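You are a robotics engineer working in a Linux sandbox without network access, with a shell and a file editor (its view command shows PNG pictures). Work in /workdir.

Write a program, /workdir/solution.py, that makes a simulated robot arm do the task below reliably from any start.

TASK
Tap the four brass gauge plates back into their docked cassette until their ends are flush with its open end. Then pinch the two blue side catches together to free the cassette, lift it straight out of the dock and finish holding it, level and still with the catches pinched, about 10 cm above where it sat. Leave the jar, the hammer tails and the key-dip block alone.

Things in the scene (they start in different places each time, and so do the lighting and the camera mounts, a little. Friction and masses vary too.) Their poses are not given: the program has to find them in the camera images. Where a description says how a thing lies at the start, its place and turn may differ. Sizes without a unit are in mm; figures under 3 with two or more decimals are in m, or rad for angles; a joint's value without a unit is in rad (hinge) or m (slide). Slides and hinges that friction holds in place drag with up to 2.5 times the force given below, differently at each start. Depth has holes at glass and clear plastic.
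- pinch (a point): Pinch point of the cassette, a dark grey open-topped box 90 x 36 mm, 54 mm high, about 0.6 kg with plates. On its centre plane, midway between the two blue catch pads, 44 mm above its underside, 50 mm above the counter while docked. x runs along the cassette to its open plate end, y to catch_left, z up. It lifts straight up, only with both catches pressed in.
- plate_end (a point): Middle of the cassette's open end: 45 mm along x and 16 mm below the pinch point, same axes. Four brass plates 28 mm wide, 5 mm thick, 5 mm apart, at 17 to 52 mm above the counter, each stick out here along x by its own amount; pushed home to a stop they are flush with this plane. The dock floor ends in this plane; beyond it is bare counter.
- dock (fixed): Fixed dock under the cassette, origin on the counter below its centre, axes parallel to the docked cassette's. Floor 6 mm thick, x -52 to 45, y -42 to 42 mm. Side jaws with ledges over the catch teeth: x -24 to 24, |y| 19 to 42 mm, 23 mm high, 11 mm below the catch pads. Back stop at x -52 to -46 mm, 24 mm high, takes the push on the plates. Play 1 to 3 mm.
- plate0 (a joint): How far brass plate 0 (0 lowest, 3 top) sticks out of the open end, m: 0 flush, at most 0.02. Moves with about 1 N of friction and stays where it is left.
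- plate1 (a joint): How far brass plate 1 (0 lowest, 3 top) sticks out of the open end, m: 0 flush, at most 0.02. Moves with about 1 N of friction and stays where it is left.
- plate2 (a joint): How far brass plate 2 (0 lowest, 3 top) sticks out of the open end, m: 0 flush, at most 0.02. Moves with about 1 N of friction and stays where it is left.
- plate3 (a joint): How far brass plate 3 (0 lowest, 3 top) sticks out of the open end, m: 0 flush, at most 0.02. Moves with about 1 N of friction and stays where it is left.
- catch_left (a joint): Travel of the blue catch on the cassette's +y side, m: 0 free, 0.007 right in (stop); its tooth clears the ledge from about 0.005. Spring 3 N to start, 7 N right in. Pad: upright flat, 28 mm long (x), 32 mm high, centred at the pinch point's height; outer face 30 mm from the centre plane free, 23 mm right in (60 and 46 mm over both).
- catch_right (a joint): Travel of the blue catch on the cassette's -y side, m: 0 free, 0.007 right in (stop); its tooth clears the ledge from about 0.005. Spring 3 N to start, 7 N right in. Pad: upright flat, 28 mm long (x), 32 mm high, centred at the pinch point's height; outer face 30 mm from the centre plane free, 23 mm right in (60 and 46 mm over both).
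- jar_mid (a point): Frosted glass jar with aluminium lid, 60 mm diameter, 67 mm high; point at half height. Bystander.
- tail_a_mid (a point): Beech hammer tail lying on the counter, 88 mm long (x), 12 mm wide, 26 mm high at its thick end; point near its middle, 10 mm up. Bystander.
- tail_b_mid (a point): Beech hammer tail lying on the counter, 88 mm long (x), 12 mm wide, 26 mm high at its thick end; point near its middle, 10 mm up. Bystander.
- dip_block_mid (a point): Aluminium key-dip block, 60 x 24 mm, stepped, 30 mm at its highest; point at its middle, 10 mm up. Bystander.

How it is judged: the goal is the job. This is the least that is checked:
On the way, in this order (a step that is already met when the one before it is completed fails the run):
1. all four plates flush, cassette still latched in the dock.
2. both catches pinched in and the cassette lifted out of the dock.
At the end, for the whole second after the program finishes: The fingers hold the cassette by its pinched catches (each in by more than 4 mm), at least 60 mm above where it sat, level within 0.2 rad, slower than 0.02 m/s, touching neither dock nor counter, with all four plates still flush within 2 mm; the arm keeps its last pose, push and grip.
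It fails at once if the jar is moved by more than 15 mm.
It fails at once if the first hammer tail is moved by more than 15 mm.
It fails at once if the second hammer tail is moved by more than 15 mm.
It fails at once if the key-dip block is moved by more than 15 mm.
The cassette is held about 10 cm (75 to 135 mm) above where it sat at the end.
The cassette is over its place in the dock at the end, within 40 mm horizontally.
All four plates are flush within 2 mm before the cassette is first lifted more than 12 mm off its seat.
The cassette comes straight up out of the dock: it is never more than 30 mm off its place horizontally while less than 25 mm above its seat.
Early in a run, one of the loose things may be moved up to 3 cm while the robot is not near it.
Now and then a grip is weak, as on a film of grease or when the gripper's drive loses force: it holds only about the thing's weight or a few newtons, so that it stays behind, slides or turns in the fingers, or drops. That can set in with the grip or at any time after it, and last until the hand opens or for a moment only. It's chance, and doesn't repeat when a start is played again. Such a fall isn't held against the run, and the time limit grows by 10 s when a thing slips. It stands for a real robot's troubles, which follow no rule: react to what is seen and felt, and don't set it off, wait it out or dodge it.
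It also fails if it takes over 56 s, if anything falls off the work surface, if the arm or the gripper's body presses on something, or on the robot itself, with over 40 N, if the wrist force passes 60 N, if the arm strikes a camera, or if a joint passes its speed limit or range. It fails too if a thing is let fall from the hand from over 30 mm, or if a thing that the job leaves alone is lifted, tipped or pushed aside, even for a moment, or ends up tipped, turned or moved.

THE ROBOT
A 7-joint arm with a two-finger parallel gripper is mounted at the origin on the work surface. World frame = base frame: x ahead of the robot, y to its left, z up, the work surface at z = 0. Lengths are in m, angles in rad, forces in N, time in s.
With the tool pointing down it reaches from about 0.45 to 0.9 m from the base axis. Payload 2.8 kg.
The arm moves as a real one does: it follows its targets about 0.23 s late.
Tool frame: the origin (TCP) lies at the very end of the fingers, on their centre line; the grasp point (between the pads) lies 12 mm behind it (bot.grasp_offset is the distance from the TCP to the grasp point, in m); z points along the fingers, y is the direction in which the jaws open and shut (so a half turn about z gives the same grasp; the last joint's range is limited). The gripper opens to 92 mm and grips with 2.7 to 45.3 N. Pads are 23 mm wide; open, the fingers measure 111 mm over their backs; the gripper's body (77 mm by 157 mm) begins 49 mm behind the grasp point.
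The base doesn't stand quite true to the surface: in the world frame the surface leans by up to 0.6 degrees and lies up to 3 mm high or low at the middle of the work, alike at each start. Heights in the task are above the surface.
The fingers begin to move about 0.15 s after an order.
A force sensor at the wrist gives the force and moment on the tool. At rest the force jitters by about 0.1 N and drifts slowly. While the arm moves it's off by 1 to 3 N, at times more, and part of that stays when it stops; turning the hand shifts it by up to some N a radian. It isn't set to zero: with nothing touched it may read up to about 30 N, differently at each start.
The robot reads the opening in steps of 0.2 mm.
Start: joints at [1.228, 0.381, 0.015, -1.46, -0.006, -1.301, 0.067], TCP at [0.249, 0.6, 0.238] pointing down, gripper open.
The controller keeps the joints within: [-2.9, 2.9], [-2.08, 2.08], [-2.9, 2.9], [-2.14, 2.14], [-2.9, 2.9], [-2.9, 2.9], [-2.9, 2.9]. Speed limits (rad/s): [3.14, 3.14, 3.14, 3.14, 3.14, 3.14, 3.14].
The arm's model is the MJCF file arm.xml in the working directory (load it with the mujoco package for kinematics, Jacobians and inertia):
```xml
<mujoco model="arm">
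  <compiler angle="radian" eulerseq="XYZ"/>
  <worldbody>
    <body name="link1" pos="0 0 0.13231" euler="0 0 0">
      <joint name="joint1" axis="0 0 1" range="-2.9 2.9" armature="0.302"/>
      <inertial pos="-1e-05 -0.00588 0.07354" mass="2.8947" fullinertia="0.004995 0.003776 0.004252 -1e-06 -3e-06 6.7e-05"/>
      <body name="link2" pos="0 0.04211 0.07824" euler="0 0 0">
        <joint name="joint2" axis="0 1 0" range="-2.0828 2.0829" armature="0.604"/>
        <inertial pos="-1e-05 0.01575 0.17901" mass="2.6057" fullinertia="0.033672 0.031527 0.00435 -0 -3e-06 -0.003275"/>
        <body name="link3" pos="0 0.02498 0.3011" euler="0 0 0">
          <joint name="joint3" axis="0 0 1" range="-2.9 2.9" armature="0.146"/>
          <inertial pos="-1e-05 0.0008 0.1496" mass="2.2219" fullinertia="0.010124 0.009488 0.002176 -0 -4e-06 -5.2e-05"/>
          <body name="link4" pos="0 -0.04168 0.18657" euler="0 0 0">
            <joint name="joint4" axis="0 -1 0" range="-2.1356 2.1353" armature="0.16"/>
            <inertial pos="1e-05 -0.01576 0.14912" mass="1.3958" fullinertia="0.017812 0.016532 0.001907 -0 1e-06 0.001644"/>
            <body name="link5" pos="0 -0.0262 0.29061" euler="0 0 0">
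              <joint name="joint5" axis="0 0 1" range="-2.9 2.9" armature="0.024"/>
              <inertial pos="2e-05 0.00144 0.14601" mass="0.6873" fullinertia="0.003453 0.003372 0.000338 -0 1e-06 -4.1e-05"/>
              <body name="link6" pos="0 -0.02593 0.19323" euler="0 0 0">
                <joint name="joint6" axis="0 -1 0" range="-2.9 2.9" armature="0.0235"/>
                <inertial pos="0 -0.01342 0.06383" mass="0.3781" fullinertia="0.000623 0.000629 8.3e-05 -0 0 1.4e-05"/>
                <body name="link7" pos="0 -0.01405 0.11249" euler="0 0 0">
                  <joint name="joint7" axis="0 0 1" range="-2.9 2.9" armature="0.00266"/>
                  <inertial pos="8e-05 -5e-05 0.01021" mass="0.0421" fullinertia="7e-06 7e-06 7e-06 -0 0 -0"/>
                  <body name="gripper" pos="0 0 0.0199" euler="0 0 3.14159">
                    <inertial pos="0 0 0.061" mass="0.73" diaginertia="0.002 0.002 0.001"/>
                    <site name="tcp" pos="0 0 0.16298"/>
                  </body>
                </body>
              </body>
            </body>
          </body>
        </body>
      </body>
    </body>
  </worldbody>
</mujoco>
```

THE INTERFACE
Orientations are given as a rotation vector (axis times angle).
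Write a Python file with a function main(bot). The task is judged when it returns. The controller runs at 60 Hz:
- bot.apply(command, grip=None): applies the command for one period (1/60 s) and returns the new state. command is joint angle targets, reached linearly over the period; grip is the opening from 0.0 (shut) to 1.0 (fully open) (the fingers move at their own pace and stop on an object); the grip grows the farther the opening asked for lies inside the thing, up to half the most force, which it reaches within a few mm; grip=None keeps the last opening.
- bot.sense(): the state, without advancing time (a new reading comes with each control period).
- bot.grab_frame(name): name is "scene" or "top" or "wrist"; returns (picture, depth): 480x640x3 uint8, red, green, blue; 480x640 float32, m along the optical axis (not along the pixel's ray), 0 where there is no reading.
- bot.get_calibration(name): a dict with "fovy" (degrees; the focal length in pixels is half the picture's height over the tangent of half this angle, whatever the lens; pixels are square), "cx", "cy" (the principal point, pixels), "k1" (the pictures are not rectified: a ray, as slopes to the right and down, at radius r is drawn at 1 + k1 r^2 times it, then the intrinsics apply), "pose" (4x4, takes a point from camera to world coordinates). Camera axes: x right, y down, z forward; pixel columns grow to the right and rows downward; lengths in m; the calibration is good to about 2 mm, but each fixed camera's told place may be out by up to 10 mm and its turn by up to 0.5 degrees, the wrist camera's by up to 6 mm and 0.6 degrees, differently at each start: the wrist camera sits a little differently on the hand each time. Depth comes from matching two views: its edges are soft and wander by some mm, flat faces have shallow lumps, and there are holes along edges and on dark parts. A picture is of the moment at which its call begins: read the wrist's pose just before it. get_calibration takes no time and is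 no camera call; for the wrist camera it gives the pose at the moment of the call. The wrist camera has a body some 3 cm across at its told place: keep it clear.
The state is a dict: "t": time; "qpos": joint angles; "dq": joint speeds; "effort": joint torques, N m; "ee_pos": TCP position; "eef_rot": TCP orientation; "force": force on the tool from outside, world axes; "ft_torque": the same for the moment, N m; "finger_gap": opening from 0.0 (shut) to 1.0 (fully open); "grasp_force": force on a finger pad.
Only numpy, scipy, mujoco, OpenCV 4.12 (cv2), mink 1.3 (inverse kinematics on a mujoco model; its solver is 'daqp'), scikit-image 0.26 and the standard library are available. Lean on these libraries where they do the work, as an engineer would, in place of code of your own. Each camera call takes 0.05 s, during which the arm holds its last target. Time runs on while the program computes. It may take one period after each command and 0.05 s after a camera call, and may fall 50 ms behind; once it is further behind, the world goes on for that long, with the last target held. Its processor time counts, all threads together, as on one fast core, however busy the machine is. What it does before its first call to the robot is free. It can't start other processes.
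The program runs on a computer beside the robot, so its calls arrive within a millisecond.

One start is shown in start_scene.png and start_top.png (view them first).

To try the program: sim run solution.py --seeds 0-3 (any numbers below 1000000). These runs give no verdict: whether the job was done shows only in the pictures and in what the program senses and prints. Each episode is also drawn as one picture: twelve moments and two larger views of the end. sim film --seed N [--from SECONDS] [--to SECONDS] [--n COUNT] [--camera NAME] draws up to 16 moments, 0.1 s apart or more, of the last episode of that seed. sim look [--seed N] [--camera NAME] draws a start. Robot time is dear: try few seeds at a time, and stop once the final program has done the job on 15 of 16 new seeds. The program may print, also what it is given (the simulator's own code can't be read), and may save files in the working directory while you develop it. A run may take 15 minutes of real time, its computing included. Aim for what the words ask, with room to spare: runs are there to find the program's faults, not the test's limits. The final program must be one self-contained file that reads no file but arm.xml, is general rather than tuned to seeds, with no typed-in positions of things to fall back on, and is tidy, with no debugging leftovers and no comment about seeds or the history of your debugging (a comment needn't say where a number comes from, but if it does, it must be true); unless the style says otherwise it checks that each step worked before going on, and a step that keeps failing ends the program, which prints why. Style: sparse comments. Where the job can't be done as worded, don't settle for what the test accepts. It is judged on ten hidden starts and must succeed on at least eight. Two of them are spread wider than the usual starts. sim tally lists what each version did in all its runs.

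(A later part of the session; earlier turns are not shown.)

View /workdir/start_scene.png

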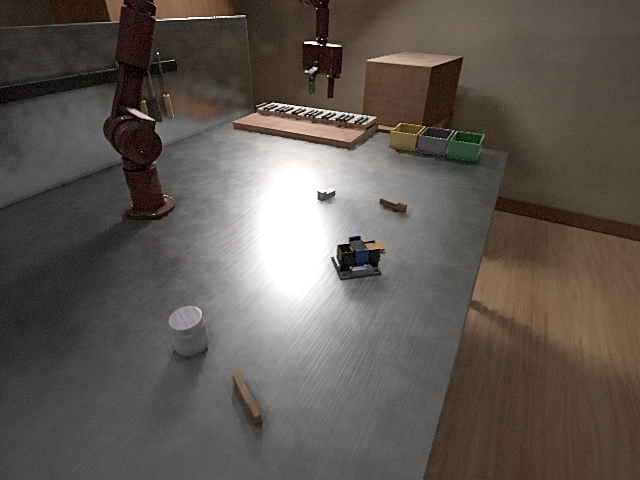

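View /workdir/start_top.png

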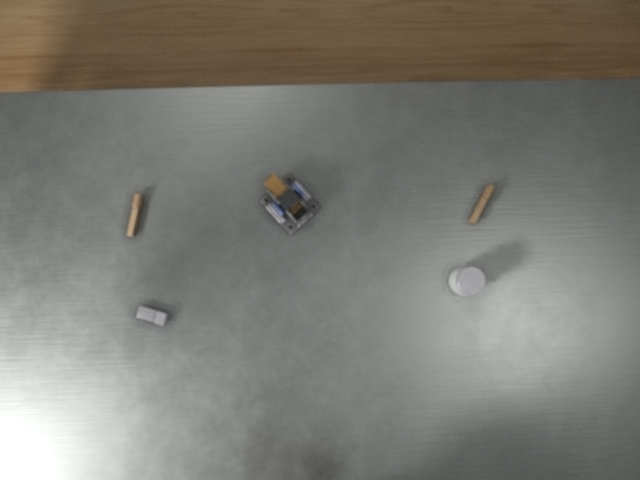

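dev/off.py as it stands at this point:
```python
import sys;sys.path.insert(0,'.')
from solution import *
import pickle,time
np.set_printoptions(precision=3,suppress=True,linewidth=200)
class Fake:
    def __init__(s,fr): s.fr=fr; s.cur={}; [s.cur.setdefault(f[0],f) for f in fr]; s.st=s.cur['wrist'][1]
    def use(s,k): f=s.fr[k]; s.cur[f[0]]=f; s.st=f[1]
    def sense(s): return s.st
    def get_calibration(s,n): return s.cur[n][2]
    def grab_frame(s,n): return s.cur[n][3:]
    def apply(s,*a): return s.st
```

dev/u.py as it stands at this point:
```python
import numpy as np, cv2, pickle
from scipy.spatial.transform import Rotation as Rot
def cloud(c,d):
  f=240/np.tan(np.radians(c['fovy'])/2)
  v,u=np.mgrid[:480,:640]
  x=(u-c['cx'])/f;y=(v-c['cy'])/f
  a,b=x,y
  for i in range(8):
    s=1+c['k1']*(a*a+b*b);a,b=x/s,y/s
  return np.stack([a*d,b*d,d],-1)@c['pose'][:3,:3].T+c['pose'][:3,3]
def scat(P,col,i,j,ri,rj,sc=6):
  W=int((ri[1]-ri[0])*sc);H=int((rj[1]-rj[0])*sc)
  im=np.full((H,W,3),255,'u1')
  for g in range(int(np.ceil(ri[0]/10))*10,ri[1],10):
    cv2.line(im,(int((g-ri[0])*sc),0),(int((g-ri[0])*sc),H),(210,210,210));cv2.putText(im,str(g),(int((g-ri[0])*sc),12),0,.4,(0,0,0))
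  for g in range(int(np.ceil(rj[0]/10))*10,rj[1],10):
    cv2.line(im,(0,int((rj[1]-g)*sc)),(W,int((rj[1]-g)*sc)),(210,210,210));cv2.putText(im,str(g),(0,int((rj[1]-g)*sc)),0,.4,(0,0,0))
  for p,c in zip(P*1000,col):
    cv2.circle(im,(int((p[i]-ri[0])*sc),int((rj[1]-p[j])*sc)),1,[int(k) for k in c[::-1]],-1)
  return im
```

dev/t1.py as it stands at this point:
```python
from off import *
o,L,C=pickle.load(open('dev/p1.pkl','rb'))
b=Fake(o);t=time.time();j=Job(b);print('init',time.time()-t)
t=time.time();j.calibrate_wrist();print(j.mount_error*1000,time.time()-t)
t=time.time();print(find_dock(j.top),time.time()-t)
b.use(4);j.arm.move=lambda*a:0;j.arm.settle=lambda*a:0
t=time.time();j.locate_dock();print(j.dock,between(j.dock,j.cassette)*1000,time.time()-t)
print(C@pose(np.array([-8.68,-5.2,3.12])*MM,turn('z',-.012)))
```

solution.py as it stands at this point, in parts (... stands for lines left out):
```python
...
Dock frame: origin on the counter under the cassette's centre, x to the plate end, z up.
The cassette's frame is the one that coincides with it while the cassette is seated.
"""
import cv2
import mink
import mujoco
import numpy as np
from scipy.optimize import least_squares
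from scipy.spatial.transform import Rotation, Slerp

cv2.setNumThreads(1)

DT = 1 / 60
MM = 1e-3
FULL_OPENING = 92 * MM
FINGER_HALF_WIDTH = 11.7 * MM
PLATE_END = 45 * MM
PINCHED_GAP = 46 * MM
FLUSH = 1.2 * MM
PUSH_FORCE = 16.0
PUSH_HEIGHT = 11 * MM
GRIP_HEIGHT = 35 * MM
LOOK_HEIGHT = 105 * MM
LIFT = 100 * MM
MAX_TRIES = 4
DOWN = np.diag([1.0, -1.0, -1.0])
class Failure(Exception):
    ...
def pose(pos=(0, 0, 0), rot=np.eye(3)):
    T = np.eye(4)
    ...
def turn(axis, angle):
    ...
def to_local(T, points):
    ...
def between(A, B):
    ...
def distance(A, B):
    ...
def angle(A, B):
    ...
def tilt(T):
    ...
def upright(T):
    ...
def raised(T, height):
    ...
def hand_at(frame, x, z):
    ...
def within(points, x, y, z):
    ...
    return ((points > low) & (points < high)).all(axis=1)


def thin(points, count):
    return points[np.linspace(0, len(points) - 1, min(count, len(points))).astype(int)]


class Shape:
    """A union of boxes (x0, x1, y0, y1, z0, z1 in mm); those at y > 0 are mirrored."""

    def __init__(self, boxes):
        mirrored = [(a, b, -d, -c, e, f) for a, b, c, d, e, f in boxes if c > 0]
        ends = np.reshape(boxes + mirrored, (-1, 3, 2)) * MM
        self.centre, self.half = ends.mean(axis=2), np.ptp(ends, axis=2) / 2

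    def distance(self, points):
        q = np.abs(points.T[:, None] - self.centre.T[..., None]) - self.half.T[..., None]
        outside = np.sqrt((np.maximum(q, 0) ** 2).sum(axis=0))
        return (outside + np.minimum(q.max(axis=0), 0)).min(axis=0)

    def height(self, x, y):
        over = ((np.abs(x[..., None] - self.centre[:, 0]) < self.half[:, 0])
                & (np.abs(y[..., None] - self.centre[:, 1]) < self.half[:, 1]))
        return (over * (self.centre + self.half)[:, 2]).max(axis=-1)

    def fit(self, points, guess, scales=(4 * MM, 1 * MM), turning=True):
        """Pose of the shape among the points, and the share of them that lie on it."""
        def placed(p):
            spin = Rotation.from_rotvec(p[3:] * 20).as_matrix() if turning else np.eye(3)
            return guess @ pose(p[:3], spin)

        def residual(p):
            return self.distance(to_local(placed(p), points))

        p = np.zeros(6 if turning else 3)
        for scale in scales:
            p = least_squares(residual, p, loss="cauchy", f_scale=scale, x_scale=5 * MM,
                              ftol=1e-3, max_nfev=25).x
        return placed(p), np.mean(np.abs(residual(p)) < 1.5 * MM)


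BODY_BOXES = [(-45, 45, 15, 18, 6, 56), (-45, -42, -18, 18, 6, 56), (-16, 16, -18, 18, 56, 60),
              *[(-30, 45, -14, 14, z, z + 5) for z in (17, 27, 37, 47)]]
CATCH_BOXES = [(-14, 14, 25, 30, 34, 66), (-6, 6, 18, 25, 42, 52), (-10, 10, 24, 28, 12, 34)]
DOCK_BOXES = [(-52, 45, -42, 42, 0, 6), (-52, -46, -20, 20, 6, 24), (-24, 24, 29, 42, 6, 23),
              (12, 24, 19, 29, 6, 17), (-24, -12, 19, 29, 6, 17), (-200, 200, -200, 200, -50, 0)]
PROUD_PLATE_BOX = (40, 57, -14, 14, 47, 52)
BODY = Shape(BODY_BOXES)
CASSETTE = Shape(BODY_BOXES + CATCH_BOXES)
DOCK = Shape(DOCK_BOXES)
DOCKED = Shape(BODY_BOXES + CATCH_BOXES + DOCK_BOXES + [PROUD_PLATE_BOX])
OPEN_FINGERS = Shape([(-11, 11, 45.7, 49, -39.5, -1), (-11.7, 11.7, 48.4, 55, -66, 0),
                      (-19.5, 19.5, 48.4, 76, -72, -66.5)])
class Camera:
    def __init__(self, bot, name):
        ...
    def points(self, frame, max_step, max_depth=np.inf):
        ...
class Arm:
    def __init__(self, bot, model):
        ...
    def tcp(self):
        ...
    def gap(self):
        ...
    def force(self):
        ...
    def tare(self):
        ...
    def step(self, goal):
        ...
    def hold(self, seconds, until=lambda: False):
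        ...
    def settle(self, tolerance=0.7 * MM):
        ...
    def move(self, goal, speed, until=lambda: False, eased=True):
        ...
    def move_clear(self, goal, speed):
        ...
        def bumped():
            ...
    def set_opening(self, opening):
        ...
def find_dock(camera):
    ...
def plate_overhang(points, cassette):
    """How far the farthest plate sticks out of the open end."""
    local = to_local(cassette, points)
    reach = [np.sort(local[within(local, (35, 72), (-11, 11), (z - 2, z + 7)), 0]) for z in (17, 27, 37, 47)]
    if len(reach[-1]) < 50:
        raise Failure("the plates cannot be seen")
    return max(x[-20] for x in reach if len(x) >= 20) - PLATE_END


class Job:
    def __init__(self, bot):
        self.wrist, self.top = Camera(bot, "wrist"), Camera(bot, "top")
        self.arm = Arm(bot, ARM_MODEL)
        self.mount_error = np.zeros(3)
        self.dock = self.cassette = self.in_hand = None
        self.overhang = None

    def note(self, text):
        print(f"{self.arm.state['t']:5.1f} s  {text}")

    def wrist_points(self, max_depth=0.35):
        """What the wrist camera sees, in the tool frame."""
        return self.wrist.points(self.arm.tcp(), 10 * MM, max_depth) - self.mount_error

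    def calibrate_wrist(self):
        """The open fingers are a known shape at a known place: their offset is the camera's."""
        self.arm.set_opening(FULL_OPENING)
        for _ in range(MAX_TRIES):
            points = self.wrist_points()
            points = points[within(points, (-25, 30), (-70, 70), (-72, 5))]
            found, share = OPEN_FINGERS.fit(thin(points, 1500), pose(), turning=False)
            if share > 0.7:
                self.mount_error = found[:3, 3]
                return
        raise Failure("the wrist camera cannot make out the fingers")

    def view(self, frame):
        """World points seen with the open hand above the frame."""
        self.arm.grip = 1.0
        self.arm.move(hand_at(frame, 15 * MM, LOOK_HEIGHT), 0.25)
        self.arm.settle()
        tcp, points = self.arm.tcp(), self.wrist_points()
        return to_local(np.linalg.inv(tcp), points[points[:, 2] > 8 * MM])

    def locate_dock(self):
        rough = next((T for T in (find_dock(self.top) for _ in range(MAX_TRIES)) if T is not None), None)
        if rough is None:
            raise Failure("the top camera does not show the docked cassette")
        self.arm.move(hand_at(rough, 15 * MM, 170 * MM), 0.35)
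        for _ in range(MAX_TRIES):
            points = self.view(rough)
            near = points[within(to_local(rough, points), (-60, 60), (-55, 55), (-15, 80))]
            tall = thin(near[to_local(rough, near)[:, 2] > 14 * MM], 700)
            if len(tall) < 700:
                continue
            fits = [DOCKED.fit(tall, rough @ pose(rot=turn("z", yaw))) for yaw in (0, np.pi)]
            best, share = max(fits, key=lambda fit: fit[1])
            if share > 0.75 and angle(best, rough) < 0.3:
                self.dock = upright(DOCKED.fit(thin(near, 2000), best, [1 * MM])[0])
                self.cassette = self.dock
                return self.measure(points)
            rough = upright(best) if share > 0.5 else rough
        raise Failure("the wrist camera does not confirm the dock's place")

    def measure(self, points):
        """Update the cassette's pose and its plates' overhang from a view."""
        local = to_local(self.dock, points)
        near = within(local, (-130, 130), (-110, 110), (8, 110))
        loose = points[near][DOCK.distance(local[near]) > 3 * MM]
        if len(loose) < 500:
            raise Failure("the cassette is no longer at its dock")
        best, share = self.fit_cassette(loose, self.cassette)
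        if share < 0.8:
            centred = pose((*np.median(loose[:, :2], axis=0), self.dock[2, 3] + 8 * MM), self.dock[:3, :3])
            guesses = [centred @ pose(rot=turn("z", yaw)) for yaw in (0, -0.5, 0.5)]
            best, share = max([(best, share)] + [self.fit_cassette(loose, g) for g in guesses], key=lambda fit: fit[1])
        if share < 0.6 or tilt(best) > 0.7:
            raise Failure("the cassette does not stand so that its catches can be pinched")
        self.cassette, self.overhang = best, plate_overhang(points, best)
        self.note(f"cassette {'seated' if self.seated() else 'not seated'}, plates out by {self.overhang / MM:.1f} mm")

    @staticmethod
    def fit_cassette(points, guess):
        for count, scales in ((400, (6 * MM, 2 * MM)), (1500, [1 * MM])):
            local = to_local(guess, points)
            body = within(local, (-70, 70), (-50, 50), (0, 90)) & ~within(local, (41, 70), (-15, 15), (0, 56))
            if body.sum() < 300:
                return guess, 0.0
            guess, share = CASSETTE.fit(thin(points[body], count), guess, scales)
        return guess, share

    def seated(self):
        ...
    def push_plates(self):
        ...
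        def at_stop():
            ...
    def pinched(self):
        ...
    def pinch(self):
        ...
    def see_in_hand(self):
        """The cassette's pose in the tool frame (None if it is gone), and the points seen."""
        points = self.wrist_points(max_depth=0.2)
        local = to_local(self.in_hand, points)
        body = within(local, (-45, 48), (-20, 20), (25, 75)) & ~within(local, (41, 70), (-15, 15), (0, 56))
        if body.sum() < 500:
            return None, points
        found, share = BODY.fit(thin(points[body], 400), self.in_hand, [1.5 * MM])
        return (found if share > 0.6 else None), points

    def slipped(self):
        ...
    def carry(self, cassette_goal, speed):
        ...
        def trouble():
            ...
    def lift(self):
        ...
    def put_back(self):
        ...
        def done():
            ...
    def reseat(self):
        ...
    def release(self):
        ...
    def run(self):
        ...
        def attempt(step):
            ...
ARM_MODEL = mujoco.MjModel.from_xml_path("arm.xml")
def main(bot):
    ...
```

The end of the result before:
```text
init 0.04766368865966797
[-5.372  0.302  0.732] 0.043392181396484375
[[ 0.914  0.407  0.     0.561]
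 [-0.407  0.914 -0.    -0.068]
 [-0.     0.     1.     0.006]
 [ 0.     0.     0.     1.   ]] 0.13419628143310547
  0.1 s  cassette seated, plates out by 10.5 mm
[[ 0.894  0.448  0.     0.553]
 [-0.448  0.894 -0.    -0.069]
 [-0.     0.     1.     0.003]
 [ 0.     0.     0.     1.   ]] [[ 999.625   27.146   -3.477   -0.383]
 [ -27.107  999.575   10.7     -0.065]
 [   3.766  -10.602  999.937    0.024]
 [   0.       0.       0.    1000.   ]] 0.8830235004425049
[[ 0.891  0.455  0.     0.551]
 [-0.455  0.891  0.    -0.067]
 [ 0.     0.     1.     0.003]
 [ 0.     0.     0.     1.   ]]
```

```bash
cd /workdir; cat > dev/t1.py <<'E'
from off import *
from u import scat
o,L,C=pickle.load(open('dev/p1.pkl','rb'))
b=Fake(o);j=Job(b);j.calibrate_wrist()
G=C@pose(np.array([-8.68,-5.2,3.12])*MM,turn('z',-.012))
j.arm.move=lambda*a:0;j.arm.settle=lambda*a:0
rows=[]
for k in (3,4,6):
  b.use(k);j.locate_dock()
  for T in (j.dock,j.cassette):
    D=between(G,T);print(k,D[:3,3]*1000,Rotation.from_matrix(D[:3,:3]).as_rotvec())
  for ms in (.01,.02,1):
    P=j.wrist.points(pose(),ms,.35);P=to_local(np.linalg.inv(j.arm.tcp()),to_local(j.arm.tcp(),P)-j.mount_error)
    print(ms,plate_overhang(P,j.cassette))
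    if k==6:
      Q=to_local(j.cassette,P);Q=Q[within(Q,(-70,80),(-50,50),(8,80))]
      r=CASSETTE.distance(Q);col=cv2.applyColorMap(np.clip(r/.006*255+128,0,255).astype('u1')[:,None],cv2.COLORMAP_TURBO)[:,0,::-1]
      m=abs(Q[:,1])<.011
      rows.append(cv2.hconcat([scat(Q,col,0,1,(-60,80),(-40,40)),scat(Q[m],col[m],0,2,(-60,80),(0,80))]))
cv2.imwrite('z.png',cv2.vconcat(rows))
E
OMP_NUM_THREADS=1 python dev/t1.py
```

View /workdir/z.png

```text
  0.1 s  cassette seated, plates out by 9.7 mm
3 [ 3.343  1.196 -0.02 ] [0.    0.    0.002]
3 [ 3.219 -0.662 -0.014] [-0.009 -0.003  0.023]
0.01 0.00967907861491081
0.02 0.009969244939128895
1 0.010006282252374751
  0.1 s  cassette seated, plates out by 10.5 mm
4 [ 3.2   -0.544 -0.23 ] [0.    0.    0.008]
4 [ 2.818 -0.612 -0.205] [-0.011 -0.004 -0.019]
0.01 0.010531943371971858
0.02 0.010624184122723535
1 0.010665014315478477
Traceback (most recent call last):
  File "/workdir/dev/t1.py", line 9, in <module>
    b.use(k);j.locate_dock()
             ~~~~~~~~~~~~~^^
  File "/workdir/solution.py", line 331, in locate_dock
    raise Failure("the wrist camera does not confirm the dock's place")
solution.Failure: the wrist camera does not confirm the dock's place
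```

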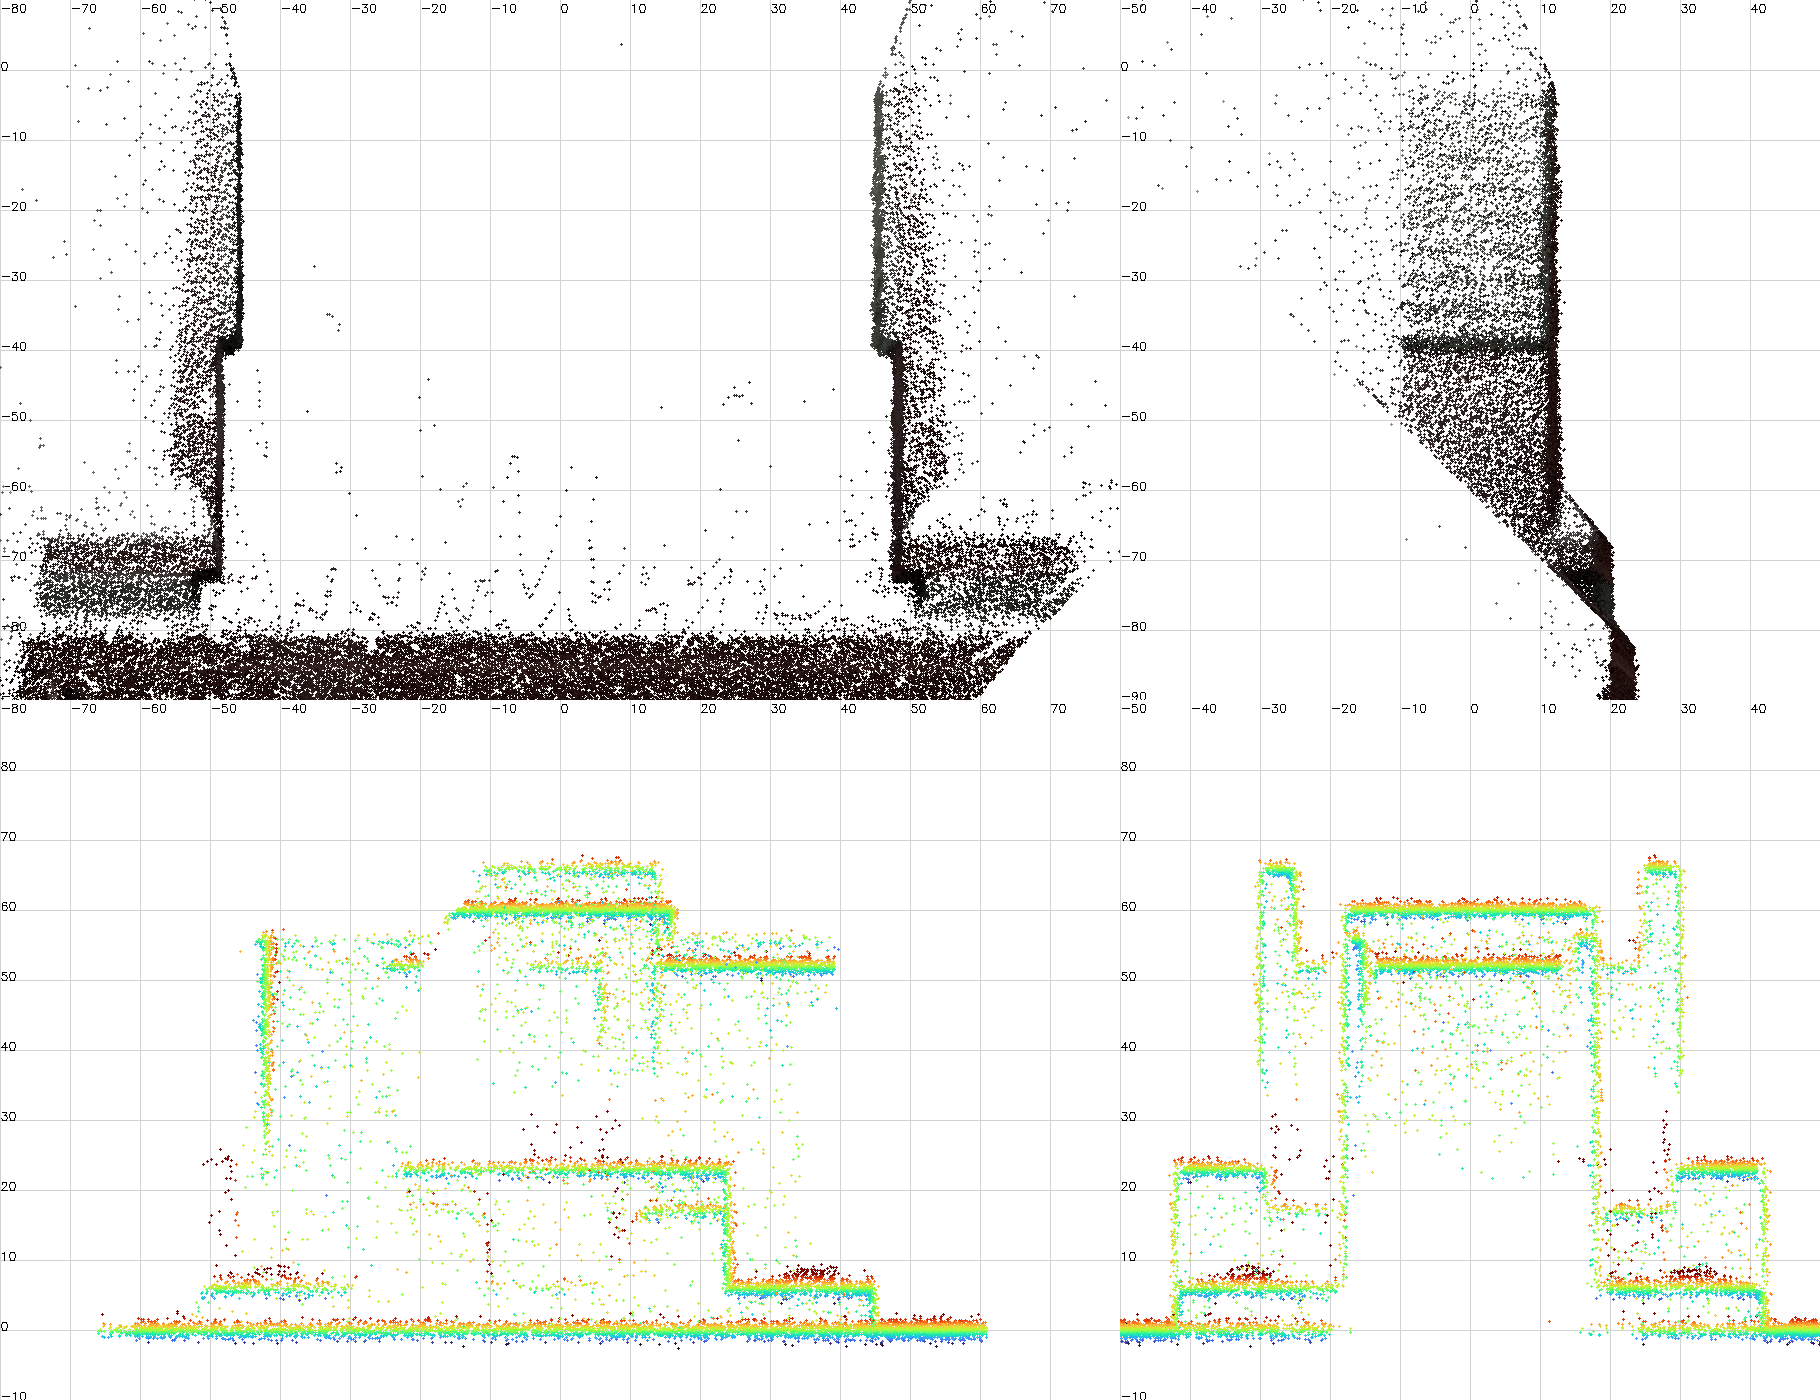

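```bash
cd /workdir; python - <<'E'
s=open('solution.py').read()
a=s.index("    def distance(self, points):");b=s.index("    def height(self")
s=s[:a]+'''    def distance(self, points):
        return np.linalg.norm(box_offsets(points, self.centre, self.half), axis=1)

    def faces_seen_from(self, eye):
        """The faces turned to the eye, as boxes without thickness."""
        box, axis = np.nonzero(np.abs(eye - self.centre) > self.half)
        normal = np.eye(3)[axis] * np.sign(eye - self.centre[box])
        return self.centre[box] + normal * self.half[box], self.half[box] * (normal == 0)

'''+s[b:]
a=s.index("    def fit(self");b=s.index("BODY_BOXES =")
s=s[:a]+'''    def fit(self, points, eye, guess, scales=(6 * MM, 3 * MM, 1.5 * MM, 0.8 * MM), turning=True):
        """Robust ICP. Returns the shape's pose and the share of the points that lie on it."""
        free = 6 if turning else 3
        for scale in scales:
            faces = self.faces_seen_from(to_local(guess, eye))
            for _ in range(15):
                local = to_local(guess, points)
                offsets = box_offsets(local, *faces)
                miss = np.linalg.norm(offsets, axis=1) + 1e-9
                normals = offsets / miss[:, None]
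                weight = (1 + (miss / scale) ** 2) ** -0.5
                A = np.c_[normals, np.cross(local, normals)][:, :free] * weight[:, None]
                change = np.zeros(6)
                change[:free] = np.linalg.lstsq(A, miss * weight, rcond=1e-4)[0]
                guess = guess @ pose(change[:3], Rotation.from_rotvec(change[3:]).as_matrix())
                if np.abs(A @ change[:free]).max() < 0.05 * scale:
                    break
        return guess, np.mean(miss < 1.5 * MM)


'''+s[b:]
s=s.replace('''class Shape:''','''def box_offsets(points, centres, halves):
    """The vector to each point from the nearest of the boxes."""
    squares = sum(np.maximum(np.abs(points[:, k, None] - centres[:, k]) - halves[:, k], 0) ** 2 for k in range(3))
    nearest = squares.argmin(axis=1)
    offsets = points - centres[nearest]
    return offsets - np.clip(offsets, -halves[nearest], halves[nearest])


class Shape:''')
s=s.replace("from scipy.optimize import least_squares\n","")
s=s.replace("OPEN_FINGERS.fit(thin(points, 1500), pose(),","OPEN_FINGERS.fit(thin(points, 1500), self.eye(self.arm.tcp()), pose(),")
s=s.replace("DOCKED.fit(tall, rough","DOCKED.fit(tall, self.eye(), rough").replace("DOCKED.fit(thin(near, 2000), best, [1 * MM])","DOCKED.fit(thin(near, 2000), self.eye(), best, [0.8 * MM])")
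s=s.replace('''    @staticmethod
    def fit_cassette(points, guess):
        for count, scales in ((400, (6 * MM, 2 * MM)), (1500, [1 * MM])):''','''    def fit_cassette(self, points, guess):
        for count, scales in ((500, (6 * MM, 3 * MM, 1.5 * MM)), (2000, [0.8 * MM])):''')
s=s.replace("count), guess, scales)","count), self.eye(), guess, scales)")
s=s.replace("BODY.fit(thin(points[body], 400), self.in_hand, [1.5 * MM])","BODY.fit(thin(points[body], 800), self.eye(self.arm.tcp()), self.in_hand, (3 * MM, 1 * MM))")
s=s.replace('''    def wrist_points(''','''    def eye(self, frame=pose()):
        return to_local(frame, self.arm.bot.get_calibration("wrist")["pose"][:3, 3])

    def wrist_points(''')
open('solution.py','w').write(s)
E
OMP_NUM_THREADS=1 python dev/t1.py
```

```text
  0.1 s  cassette seated, plates out by 12.5 mm
3 [ 0.019 -1.101 -0.047] [ 0.    0.   -0.01]
3 [ 0.235 -1.043 -0.094] [-0.009 -0.006 -0.009]
0.01 0.012536396971529341
0.02 0.012949848698200365
1 0.013033283067383078
  0.1 s  cassette seated, plates out by 13.2 mm
4 [ 0.078 -0.638 -0.276] [ 0.     0.    -0.005]
4 [ 0.179 -0.626 -0.246] [-0.012 -0.004 -0.005]
0.01 0.01316252493797522
0.02 0.013322905672360622
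1 0.013372524471604204
  0.1 s  cassette seated, plates out by 13.4 mm
6 [ 0.336 -0.09  -0.281] [ 0.     0.    -0.009]
6 [ 0.227  0.059 -0.253] [-0.008 -0.002 -0.006]
0.01 0.013433922459843595
0.02 0.013433922459843595
1 0.013433922459843595
```

```bash
cd /workdir; cat solution.py dev/wrap.txt > dev/run.py; sim run dev/run.py --seeds 0-1
```

```text
seed 0: stopped at 5.66 s: the program stopped with an error, or used up its computing time (5.66 s, 0.23 s of it while the program computed)
  peaks (forces smoothed over 0.04 s; joint_speed as a share of its limit): {'wrist_N': 1.24, 'joint_speed': 0.32}
  printed:
    Traceback (most recent call last):
      File "/workdir/dev/run.py", line 565, in main
        print('rec',n,'mount',job.mount_error*1000,'dock',job.dock[:3,3],np.degrees(np.arctan2(job.dock[1,0],job.dock[0,0])))
                                                          ~~~~~~~~^^^^^^
    TypeError: 'NoneType' object is not subscriptable
      5.6 s  stopped: the wrist camera does not confirm the dock's place
seed 1: ran (17.41 s, 0.23 s of it while the program computed)
  peaks (forces smoothed over 0.04 s; joint_speed as a share of its limit): {'wrist_N': 18.85, 'joint_speed': 0.26}
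  printed:
      2.7 s  cassette seated, plates out by 16.9 mm
      8.9 s  push met the stop, -1.3 mm from the end as seen
     10.7 s  cassette seated, plates out by -0.1 mm
     16.0 s  holding 100 mm up, 1.5 mm aside, tilt 0.010 rad, gap 44.8 mm, plates out by -0.0 mm
     16.0 s  done
    rec 0 mount [-3.09076424 -4.32356754 -0.36307122] dock [0.56823586 0.19935823 0.00086551] 16.11345952855525
seed 0 drawn, picture: /workdir/pics/film_4_0.png
seed 1 drawn, picture: /workdir/pics/film_4_1.png
2 run
```

View /workdir/pics/film_4_1.png

View /workdir/pics/film_4_0.png

```bash
cd /workdir; cat > dev/lg.py <<'E'
from off import *
fr,L,dock,me=pickle.load(open(f'dev/rec{sys.argv[1]}.pkl','rb'))
t0,t1,st=map(float,sys.argv[2:5])
D=mujoco.MjData(ARM_MODEL);np.set_printoptions(precision=1)
f0=None
for l in [l for l in L if t0<=l['t']<=t1][::int(st)]:
  D.qpos[:]=l['qc'];mujoco.mj_kinematics(ARM_MODEL,D)
  if f0 is None:f0=l['force']
  print(f"{l['t']:.2f}",to_local(dock,l['ee_pos'])*1000,to_local(dock,D.site_xpos[0])*1000,(l['force']-f0)@dock[:3,:3],f"{l['finger_gap']*92:.1f} {l['grasp_force']:.1f}")
E
python dev/lg.py 0 4 17 9
```

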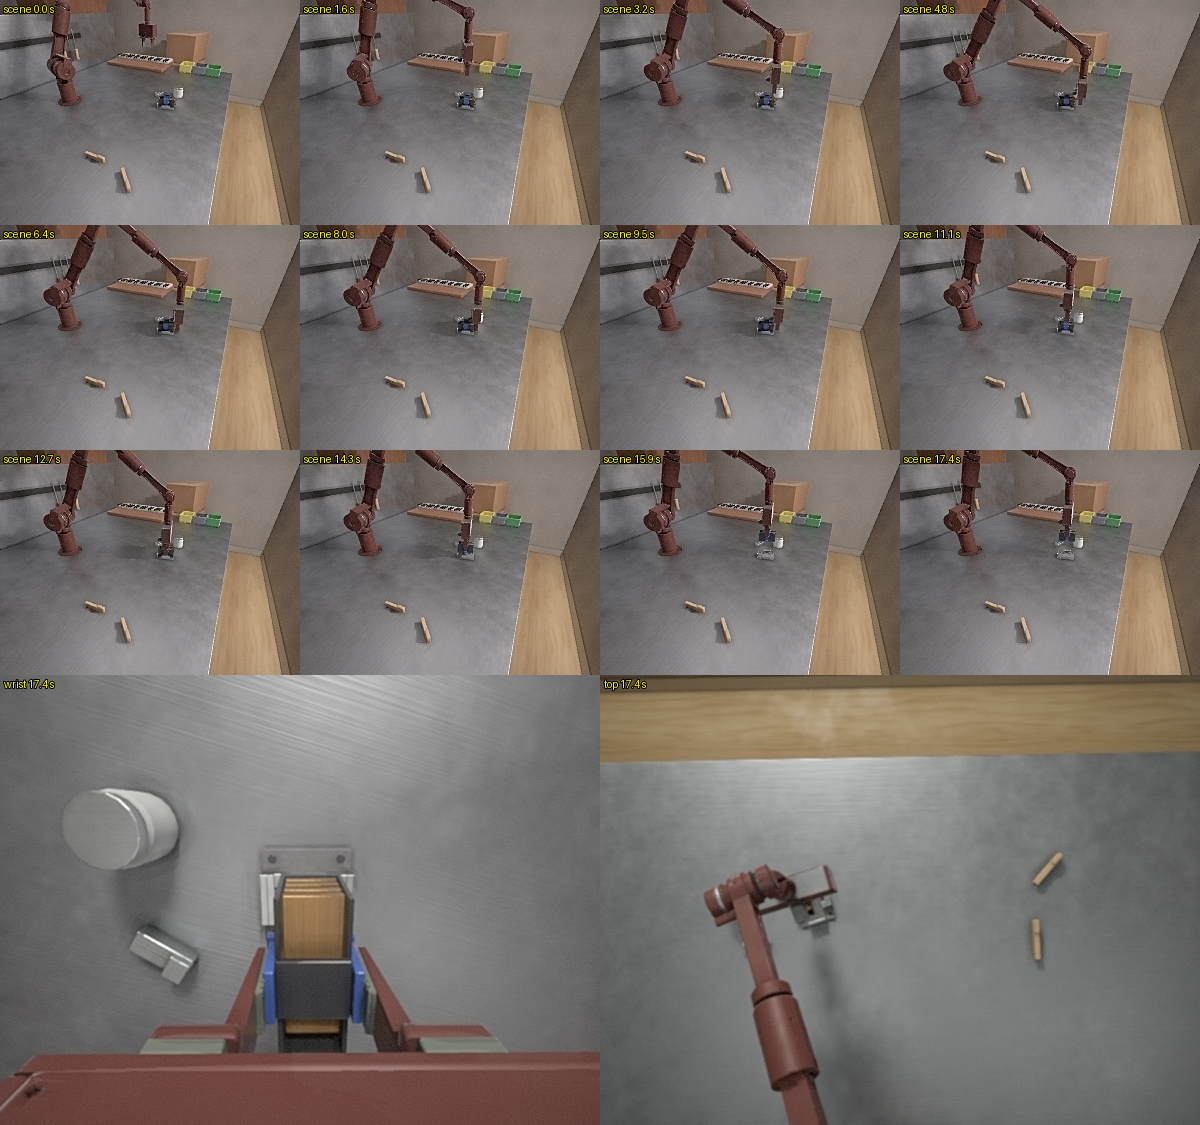

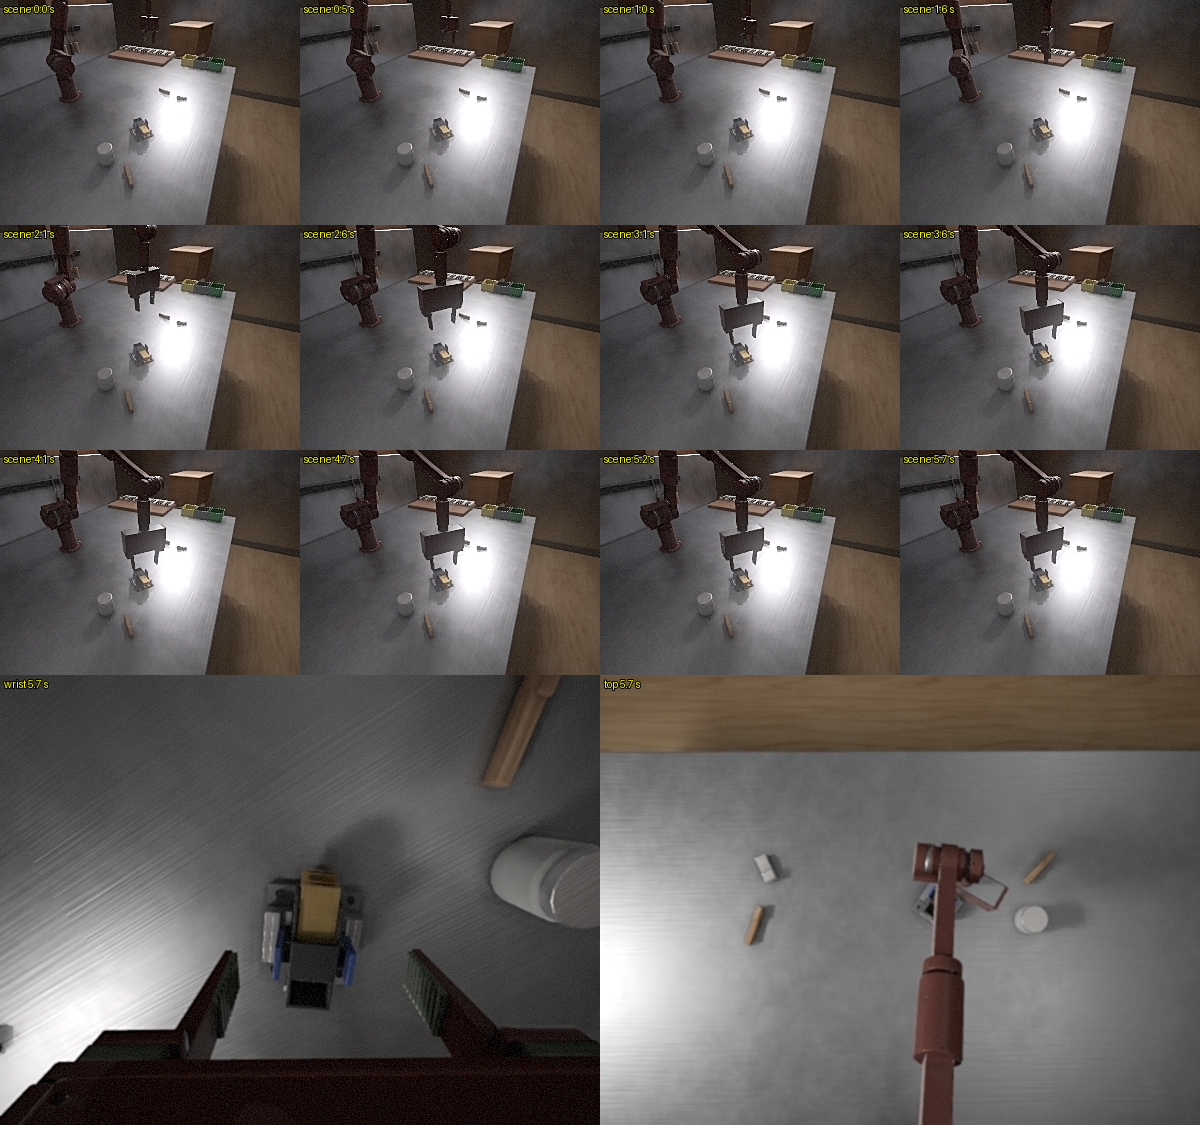

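```text
4.01 [81.  -0.  76.6] [80.6 -0.2 64.6] [0. 0. 0.] 0.4 0.0
4.16 [82.6  0.2 69.3] [80.6 -0.2 52.1] [ 0.7 -0.3  0.9] 0.4 0.0
4.31 [81.6 -0.3 57.5] [80.6 -0.2 38.7] [ 1.2 -0.8  0. ] 0.4 0.0
4.46 [81.  -0.2 44.5] [80.6 -0.2 26.2] [ 0.4 -0.5  0.7] 0.4 0.0
4.61 [80.8 -0.1 31.9] [80.6 -0.2 16.4] [ 0.7 -0.8  1.1] 0.4 0.0
4.76 [80.6 -0.1 21.3] [80.6 -0.2 11.3] [ 0.5 -0.8  0.6] 0.4 0.0
4.91 [80.5 -0.1 14.6] [80.6 -0.2 10.9] [ 0.1 -0.6  0.1] 0.4 0.0
5.06 [80.6 -0.1 12.1] [80.6 -0.2 10.9] [ 0.2 -0.3  0.5] 0.4 0.0
5.21 [80.7 -0.1 11.4] [79.6 -0.2 10.9] [ 0.7 -0.2  0.7] 0.4 0.0
5.36 [79.8 -0.2 10.5] [77.3 -0.2 10.9] [ 0.4 -0.7  0.6] 0.4 0.0
5.51 [77.4 -0.2  8.7] [75.1 -0.1 10.9] [ 0.4 -0.5  0.3] 0.4 0.0
5.66 [75.5 -0.2  9.2] [72.8 -0.1 10.9] [ 0.4 -0.4  0.3] 0.4 0.0
5.81 [73.9 -0.1 10.1] [70.5 -0.1 10.9] [ 1.1 -0.7 -0.6] 0.4 0.5
5.96 [71.8 -0.1 10.6] [68.3 -0.1 10.9] [ 1.5 -0.3 -1.3] 0.4 0.8
6.11 [69.4 -0.1 10.8] [66.  -0.1 10.9] [ 2.  -0.1 -1.2] 0.4 0.8
6.26 [67.1 -0.1 10.9] [63.7 -0.1 10.9] [ 1.9 -0.  -0.9] 0.4 0.8
6.41 [65.6 -0.2 11.1] [61.5 -0.1 10.9] [ 4.2 -0.3 -2. ] 0.4 1.9
6.56 [63.3 -0.2 11.1] [59.2 -0.1 10.9] [ 6.  -0.4 -2.5] 0.4 2.5
6.71 [61.7 -0.1 11.6] [58.1 -0.1 10.9] [ 5.6 -0.8 -1.7] 0.4 3.2
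6.86 [61.  -0.1 12.1] [57.4 -0.1 10.9] [ 7.5 -0.1 -2.3] 0.4 3.3
7.01 [60.  -0.2 12.1] [56.6 -0.1 10.9] [ 7.5 -0.5 -2.1] 0.4 3.3
7.16 [59.2 -0.2 12.1] [55.9 -0.1 10.9] [ 7.1 -0.1 -2.3] 0.4 3.3
7.31 [58.4 -0.2 12.2] [55.1 -0.1 10.9] [ 6.9 -0.3 -2. ] 0.4 3.3
7.46 [57.7 -0.3 12.2] [54.4 -0.1 10.9] [ 6.9 -0.2 -2. ] 0.4 3.3
7.61 [56.9 -0.3 12.2] [53.6 -0.1 10.9] [ 7.   0.1 -2.3] 0.4 3.3
7.76 [56.2 -0.3 12.2] [52.9 -0.1 10.9] [ 7.3 -0.4 -1.7] 0.4 3.3
7.91 [55.4 -0.3 12.2] [52.1 -0.1 10.9] [ 7.2 -0.2 -2. ] 0.4 3.3
8.06 [55.4 -0.3 12.5] [51.4 -0.1 10.9] [ 8.5  0.  -2.1] 0.4 4.0
8.21 [55.4 -0.3 12.8] [50.6 -0.1 10.9] [ 9.8  0.  -2.5] 0.4 4.5
8.36 [55.4 -0.3 13. ] [49.9 -0.1 10.9] [11.1 -0.3 -3.4] 0.4 5.3
8.51 [55.4 -0.3 13.2] [49.1 -0.1 10.9] [12.6 -0.  -4.4] 0.4 6.1
8.66 [55.4 -0.3 13.3] [48.4 -0.1 10.9] [14.1  0.3 -5.5] 0.4 6.9
8.81 [55.4 -0.3 13.4] [47.6 -0.1 10.9] [15.8  0.6 -6.4] 0.4 7.6
8.96 [55.4 -0.3 13.5] [48.7 -0.1 10.9] [17.1  0.8 -7.6] 0.4 8.4
9.11 [55.4 -0.3 13.5] [58.8 -0.1 10.9] [14.5 -0.2 -8.6] 0.4 7.1
9.26 [55.4 -0.2 12.8] [66.6 -0.1 10.9] [ 3.1 -0.3 -1.8] 0.4 1.3
9.41 [59.4 -0.1 12.4] [66.7 -0.1 22.2] [ 0.3 -0.  -0.7] 0.4 0.0
9.56 [63.8  0.2 18.1] [66.7 -0.1 52.2] [ 0.7 -0.1 -0.4] 0.4 0.0
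9.71 [65.6  0.1 39.9] [66.7 -0.1 84.9] [ 0.8 -0.2  0.7] 0.4 0.0
9.86 [66.9  0.2 69.5] [ 66.7  -0.1 104.1] [ 0.8 -1.1  0.6] 0.4 0.0
10.01 [67.   0.2 92.1] [ 49.3  -0.1 104.9] [ 1.3 -0.3  1.1] 0.4 0.0
10.16 [ 55.4  -0.5 102.2] [ 16.8  -0.  105. ] [ 0.3 -0.7  1.2] 20.4 0.0
10.31 [ 30.8  -0.5 105.5] [ 15.   0. 105.] [ 0.7 -1.6  0.3] 58.2 0.0
10.46 [ 20.    0.4 105.8] [ 15.   0. 105.] [ 0.7 -0.5  0.7] 89.0 0.0
10.61 [ 16.3   0.4 105.3] [ 15.   0. 105.] [ 1.  -0.6 -0.1] 91.9 0.0
10.81 [ 15.1  -0.8 105. ] [ 11.9  -0.  100.3] [ 0.6 -0.6  0.4] 91.9 0.0
10.96 [ 14.   -0.4 101.1] [ 0.5 -0.1 83.2] [ 0.7 -0.1  1.9] 83.3 0.0
11.11 [ 5.2 -0.7 89.6] [-1.6 -0.1 80.1] [ 0.1 -0.6  0.3] 80.1 0.0
11.26 [-0.3 -0.7 83. ] [-1.6 -0.1 80.1] [ 0.6 -0.5  0.4] 79.9 0.0
11.41 [-1.4 -0.8 80.9] [-1.6 -0.1 79. ] [ 0.7 -0.6  0.2] 79.9 0.0
11.56 [-1.4 -0.1 79.8] [-1.6 -0.1 72.6] [ 0.5 -0.6  0.5] 79.9 0.0
11.71 [-1.   0.5 76.5] [-1.6 -0.1 62.5] [ 0.2 -1.   0.3] 79.9 0.0
11.86 [-1.3  0.9 67.4] [-1.6 -0.1 51.4] [ 0.1 -0.3  0.9] 79.9 0.0
12.01 [-1.5  0.6 56.5] [-1.6 -0.1 41.6] [ 1.1 -1.5  0.2] 79.9 0.0
12.16 [-1.6  0.2 46.3] [-1.6 -0.1 35.8] [ 0.8 -0.4 -0.1] 79.9 0.0
12.31 [-1.6 -0.  39.2] [-1.6 -0.1 35.1] [ 0.6 -0.6  0.5] 79.9 0.0
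12.46 [-1.6 -0.1 36.3] [-1.6 -0.1 35.1] [ 0.3 -0.3  0.9] 79.9 0.0
12.61 [-1.5 -0.1 35.5] [-1.6 -0.1 35.1] [ 0.4 -0.1  0.9] 79.9 0.0
12.76 [-1.5 -0.1 35.3] [-1.6 -0.1 35.1] [ 0.2 -0.1  1. ] 71.3 0.0
12.91 [-1.3 -0.1 35.5] [-1.6 -0.1 35.1] [ 1.  -0.7  4.2] 45.1 22.7
13.06 [-1.3 -0.1 35.5] [-1.6 -0.1 35.1] [ 0.4 -0.4  5.5] 45.1 22.6
13.26 [-1.3 -0.1 35.5] [-1.6 -0.1 35.8] [ 0.5 -0.3  5.2] 45.1 22.6
13.46 [-1.3 -0.1 35.5] [-1.6 -0.1 39.4] [ 0.6 -0.4  5.2] 45.1 22.6
13.61 [-1.6 -0.1 35.7] [-1.6 -0.1 45.5] [ 3.2 -0.7 -4.8] 45.1 22.6
13.81 [-1.7 -0.2 40.7] [-1.6 -0.1 53.7] [ 6.7 -1.  -7.2] 44.8 22.6
14.01 [-1.8 -0.2 49.6] [-1.6 -0.1 63.4] [ 6.  -1.1 -6.5] 44.8 22.6
14.16 [-5.  -0.4 56.1] [-1.5 -0.1 74.1] [ 0.8 -0.1 -5.8] 44.8 22.6
14.36 [-4.2 -0.4 69.9] [-1.5 -0.1 85.3] [-0.1 -0.2 -5.4] 44.8 22.6
14.51 [-1.6  0.  80.3] [-1.5 -0.1 96.5] [ 0.7  0.1 -6.4] 44.8 22.6
14.71 [-2.8  0.3 93.6] [ -1.5  -0.1 107.2] [ 0.3 -0.2 -5.8] 44.8 22.6
14.91 [ -2.    0.  106.1] [ -1.5  -0.1 116.9] [ 0.2 -0.5 -5.2] 44.8 22.6
15.06 [ -1.7  -0.  114. ] [ -1.5  -0.1 125. ] [ 0.5 -0.2 -5.7] 44.8 22.6
15.26 [ -1.5  -0.1 123.7] [ -1.5  -0.1 131.2] [ 0.6 -0.2 -6.1] 44.8 22.6
15.41 [ -1.6  -0.1 128.8] [ -1.5  -0.1 134.7] [ 0.7 -0.6 -5.5] 44.8 22.6
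15.61 [ -1.5  -0.2 133.6] [ -1.5  -0.1 135.5] [ 0.2 -0.6 -6.1] 44.8 22.6
15.76 [ -1.6  -0.2 134.8] [ -1.5  -0.1 135.5] [ 0.3 -0.1 -6. ] 44.8 22.6
15.96 [ -1.6  -0.2 135.3] [ -1.5  -0.1 135.5] [-0.1 -0.3 -5.9] 44.8 22.6
```

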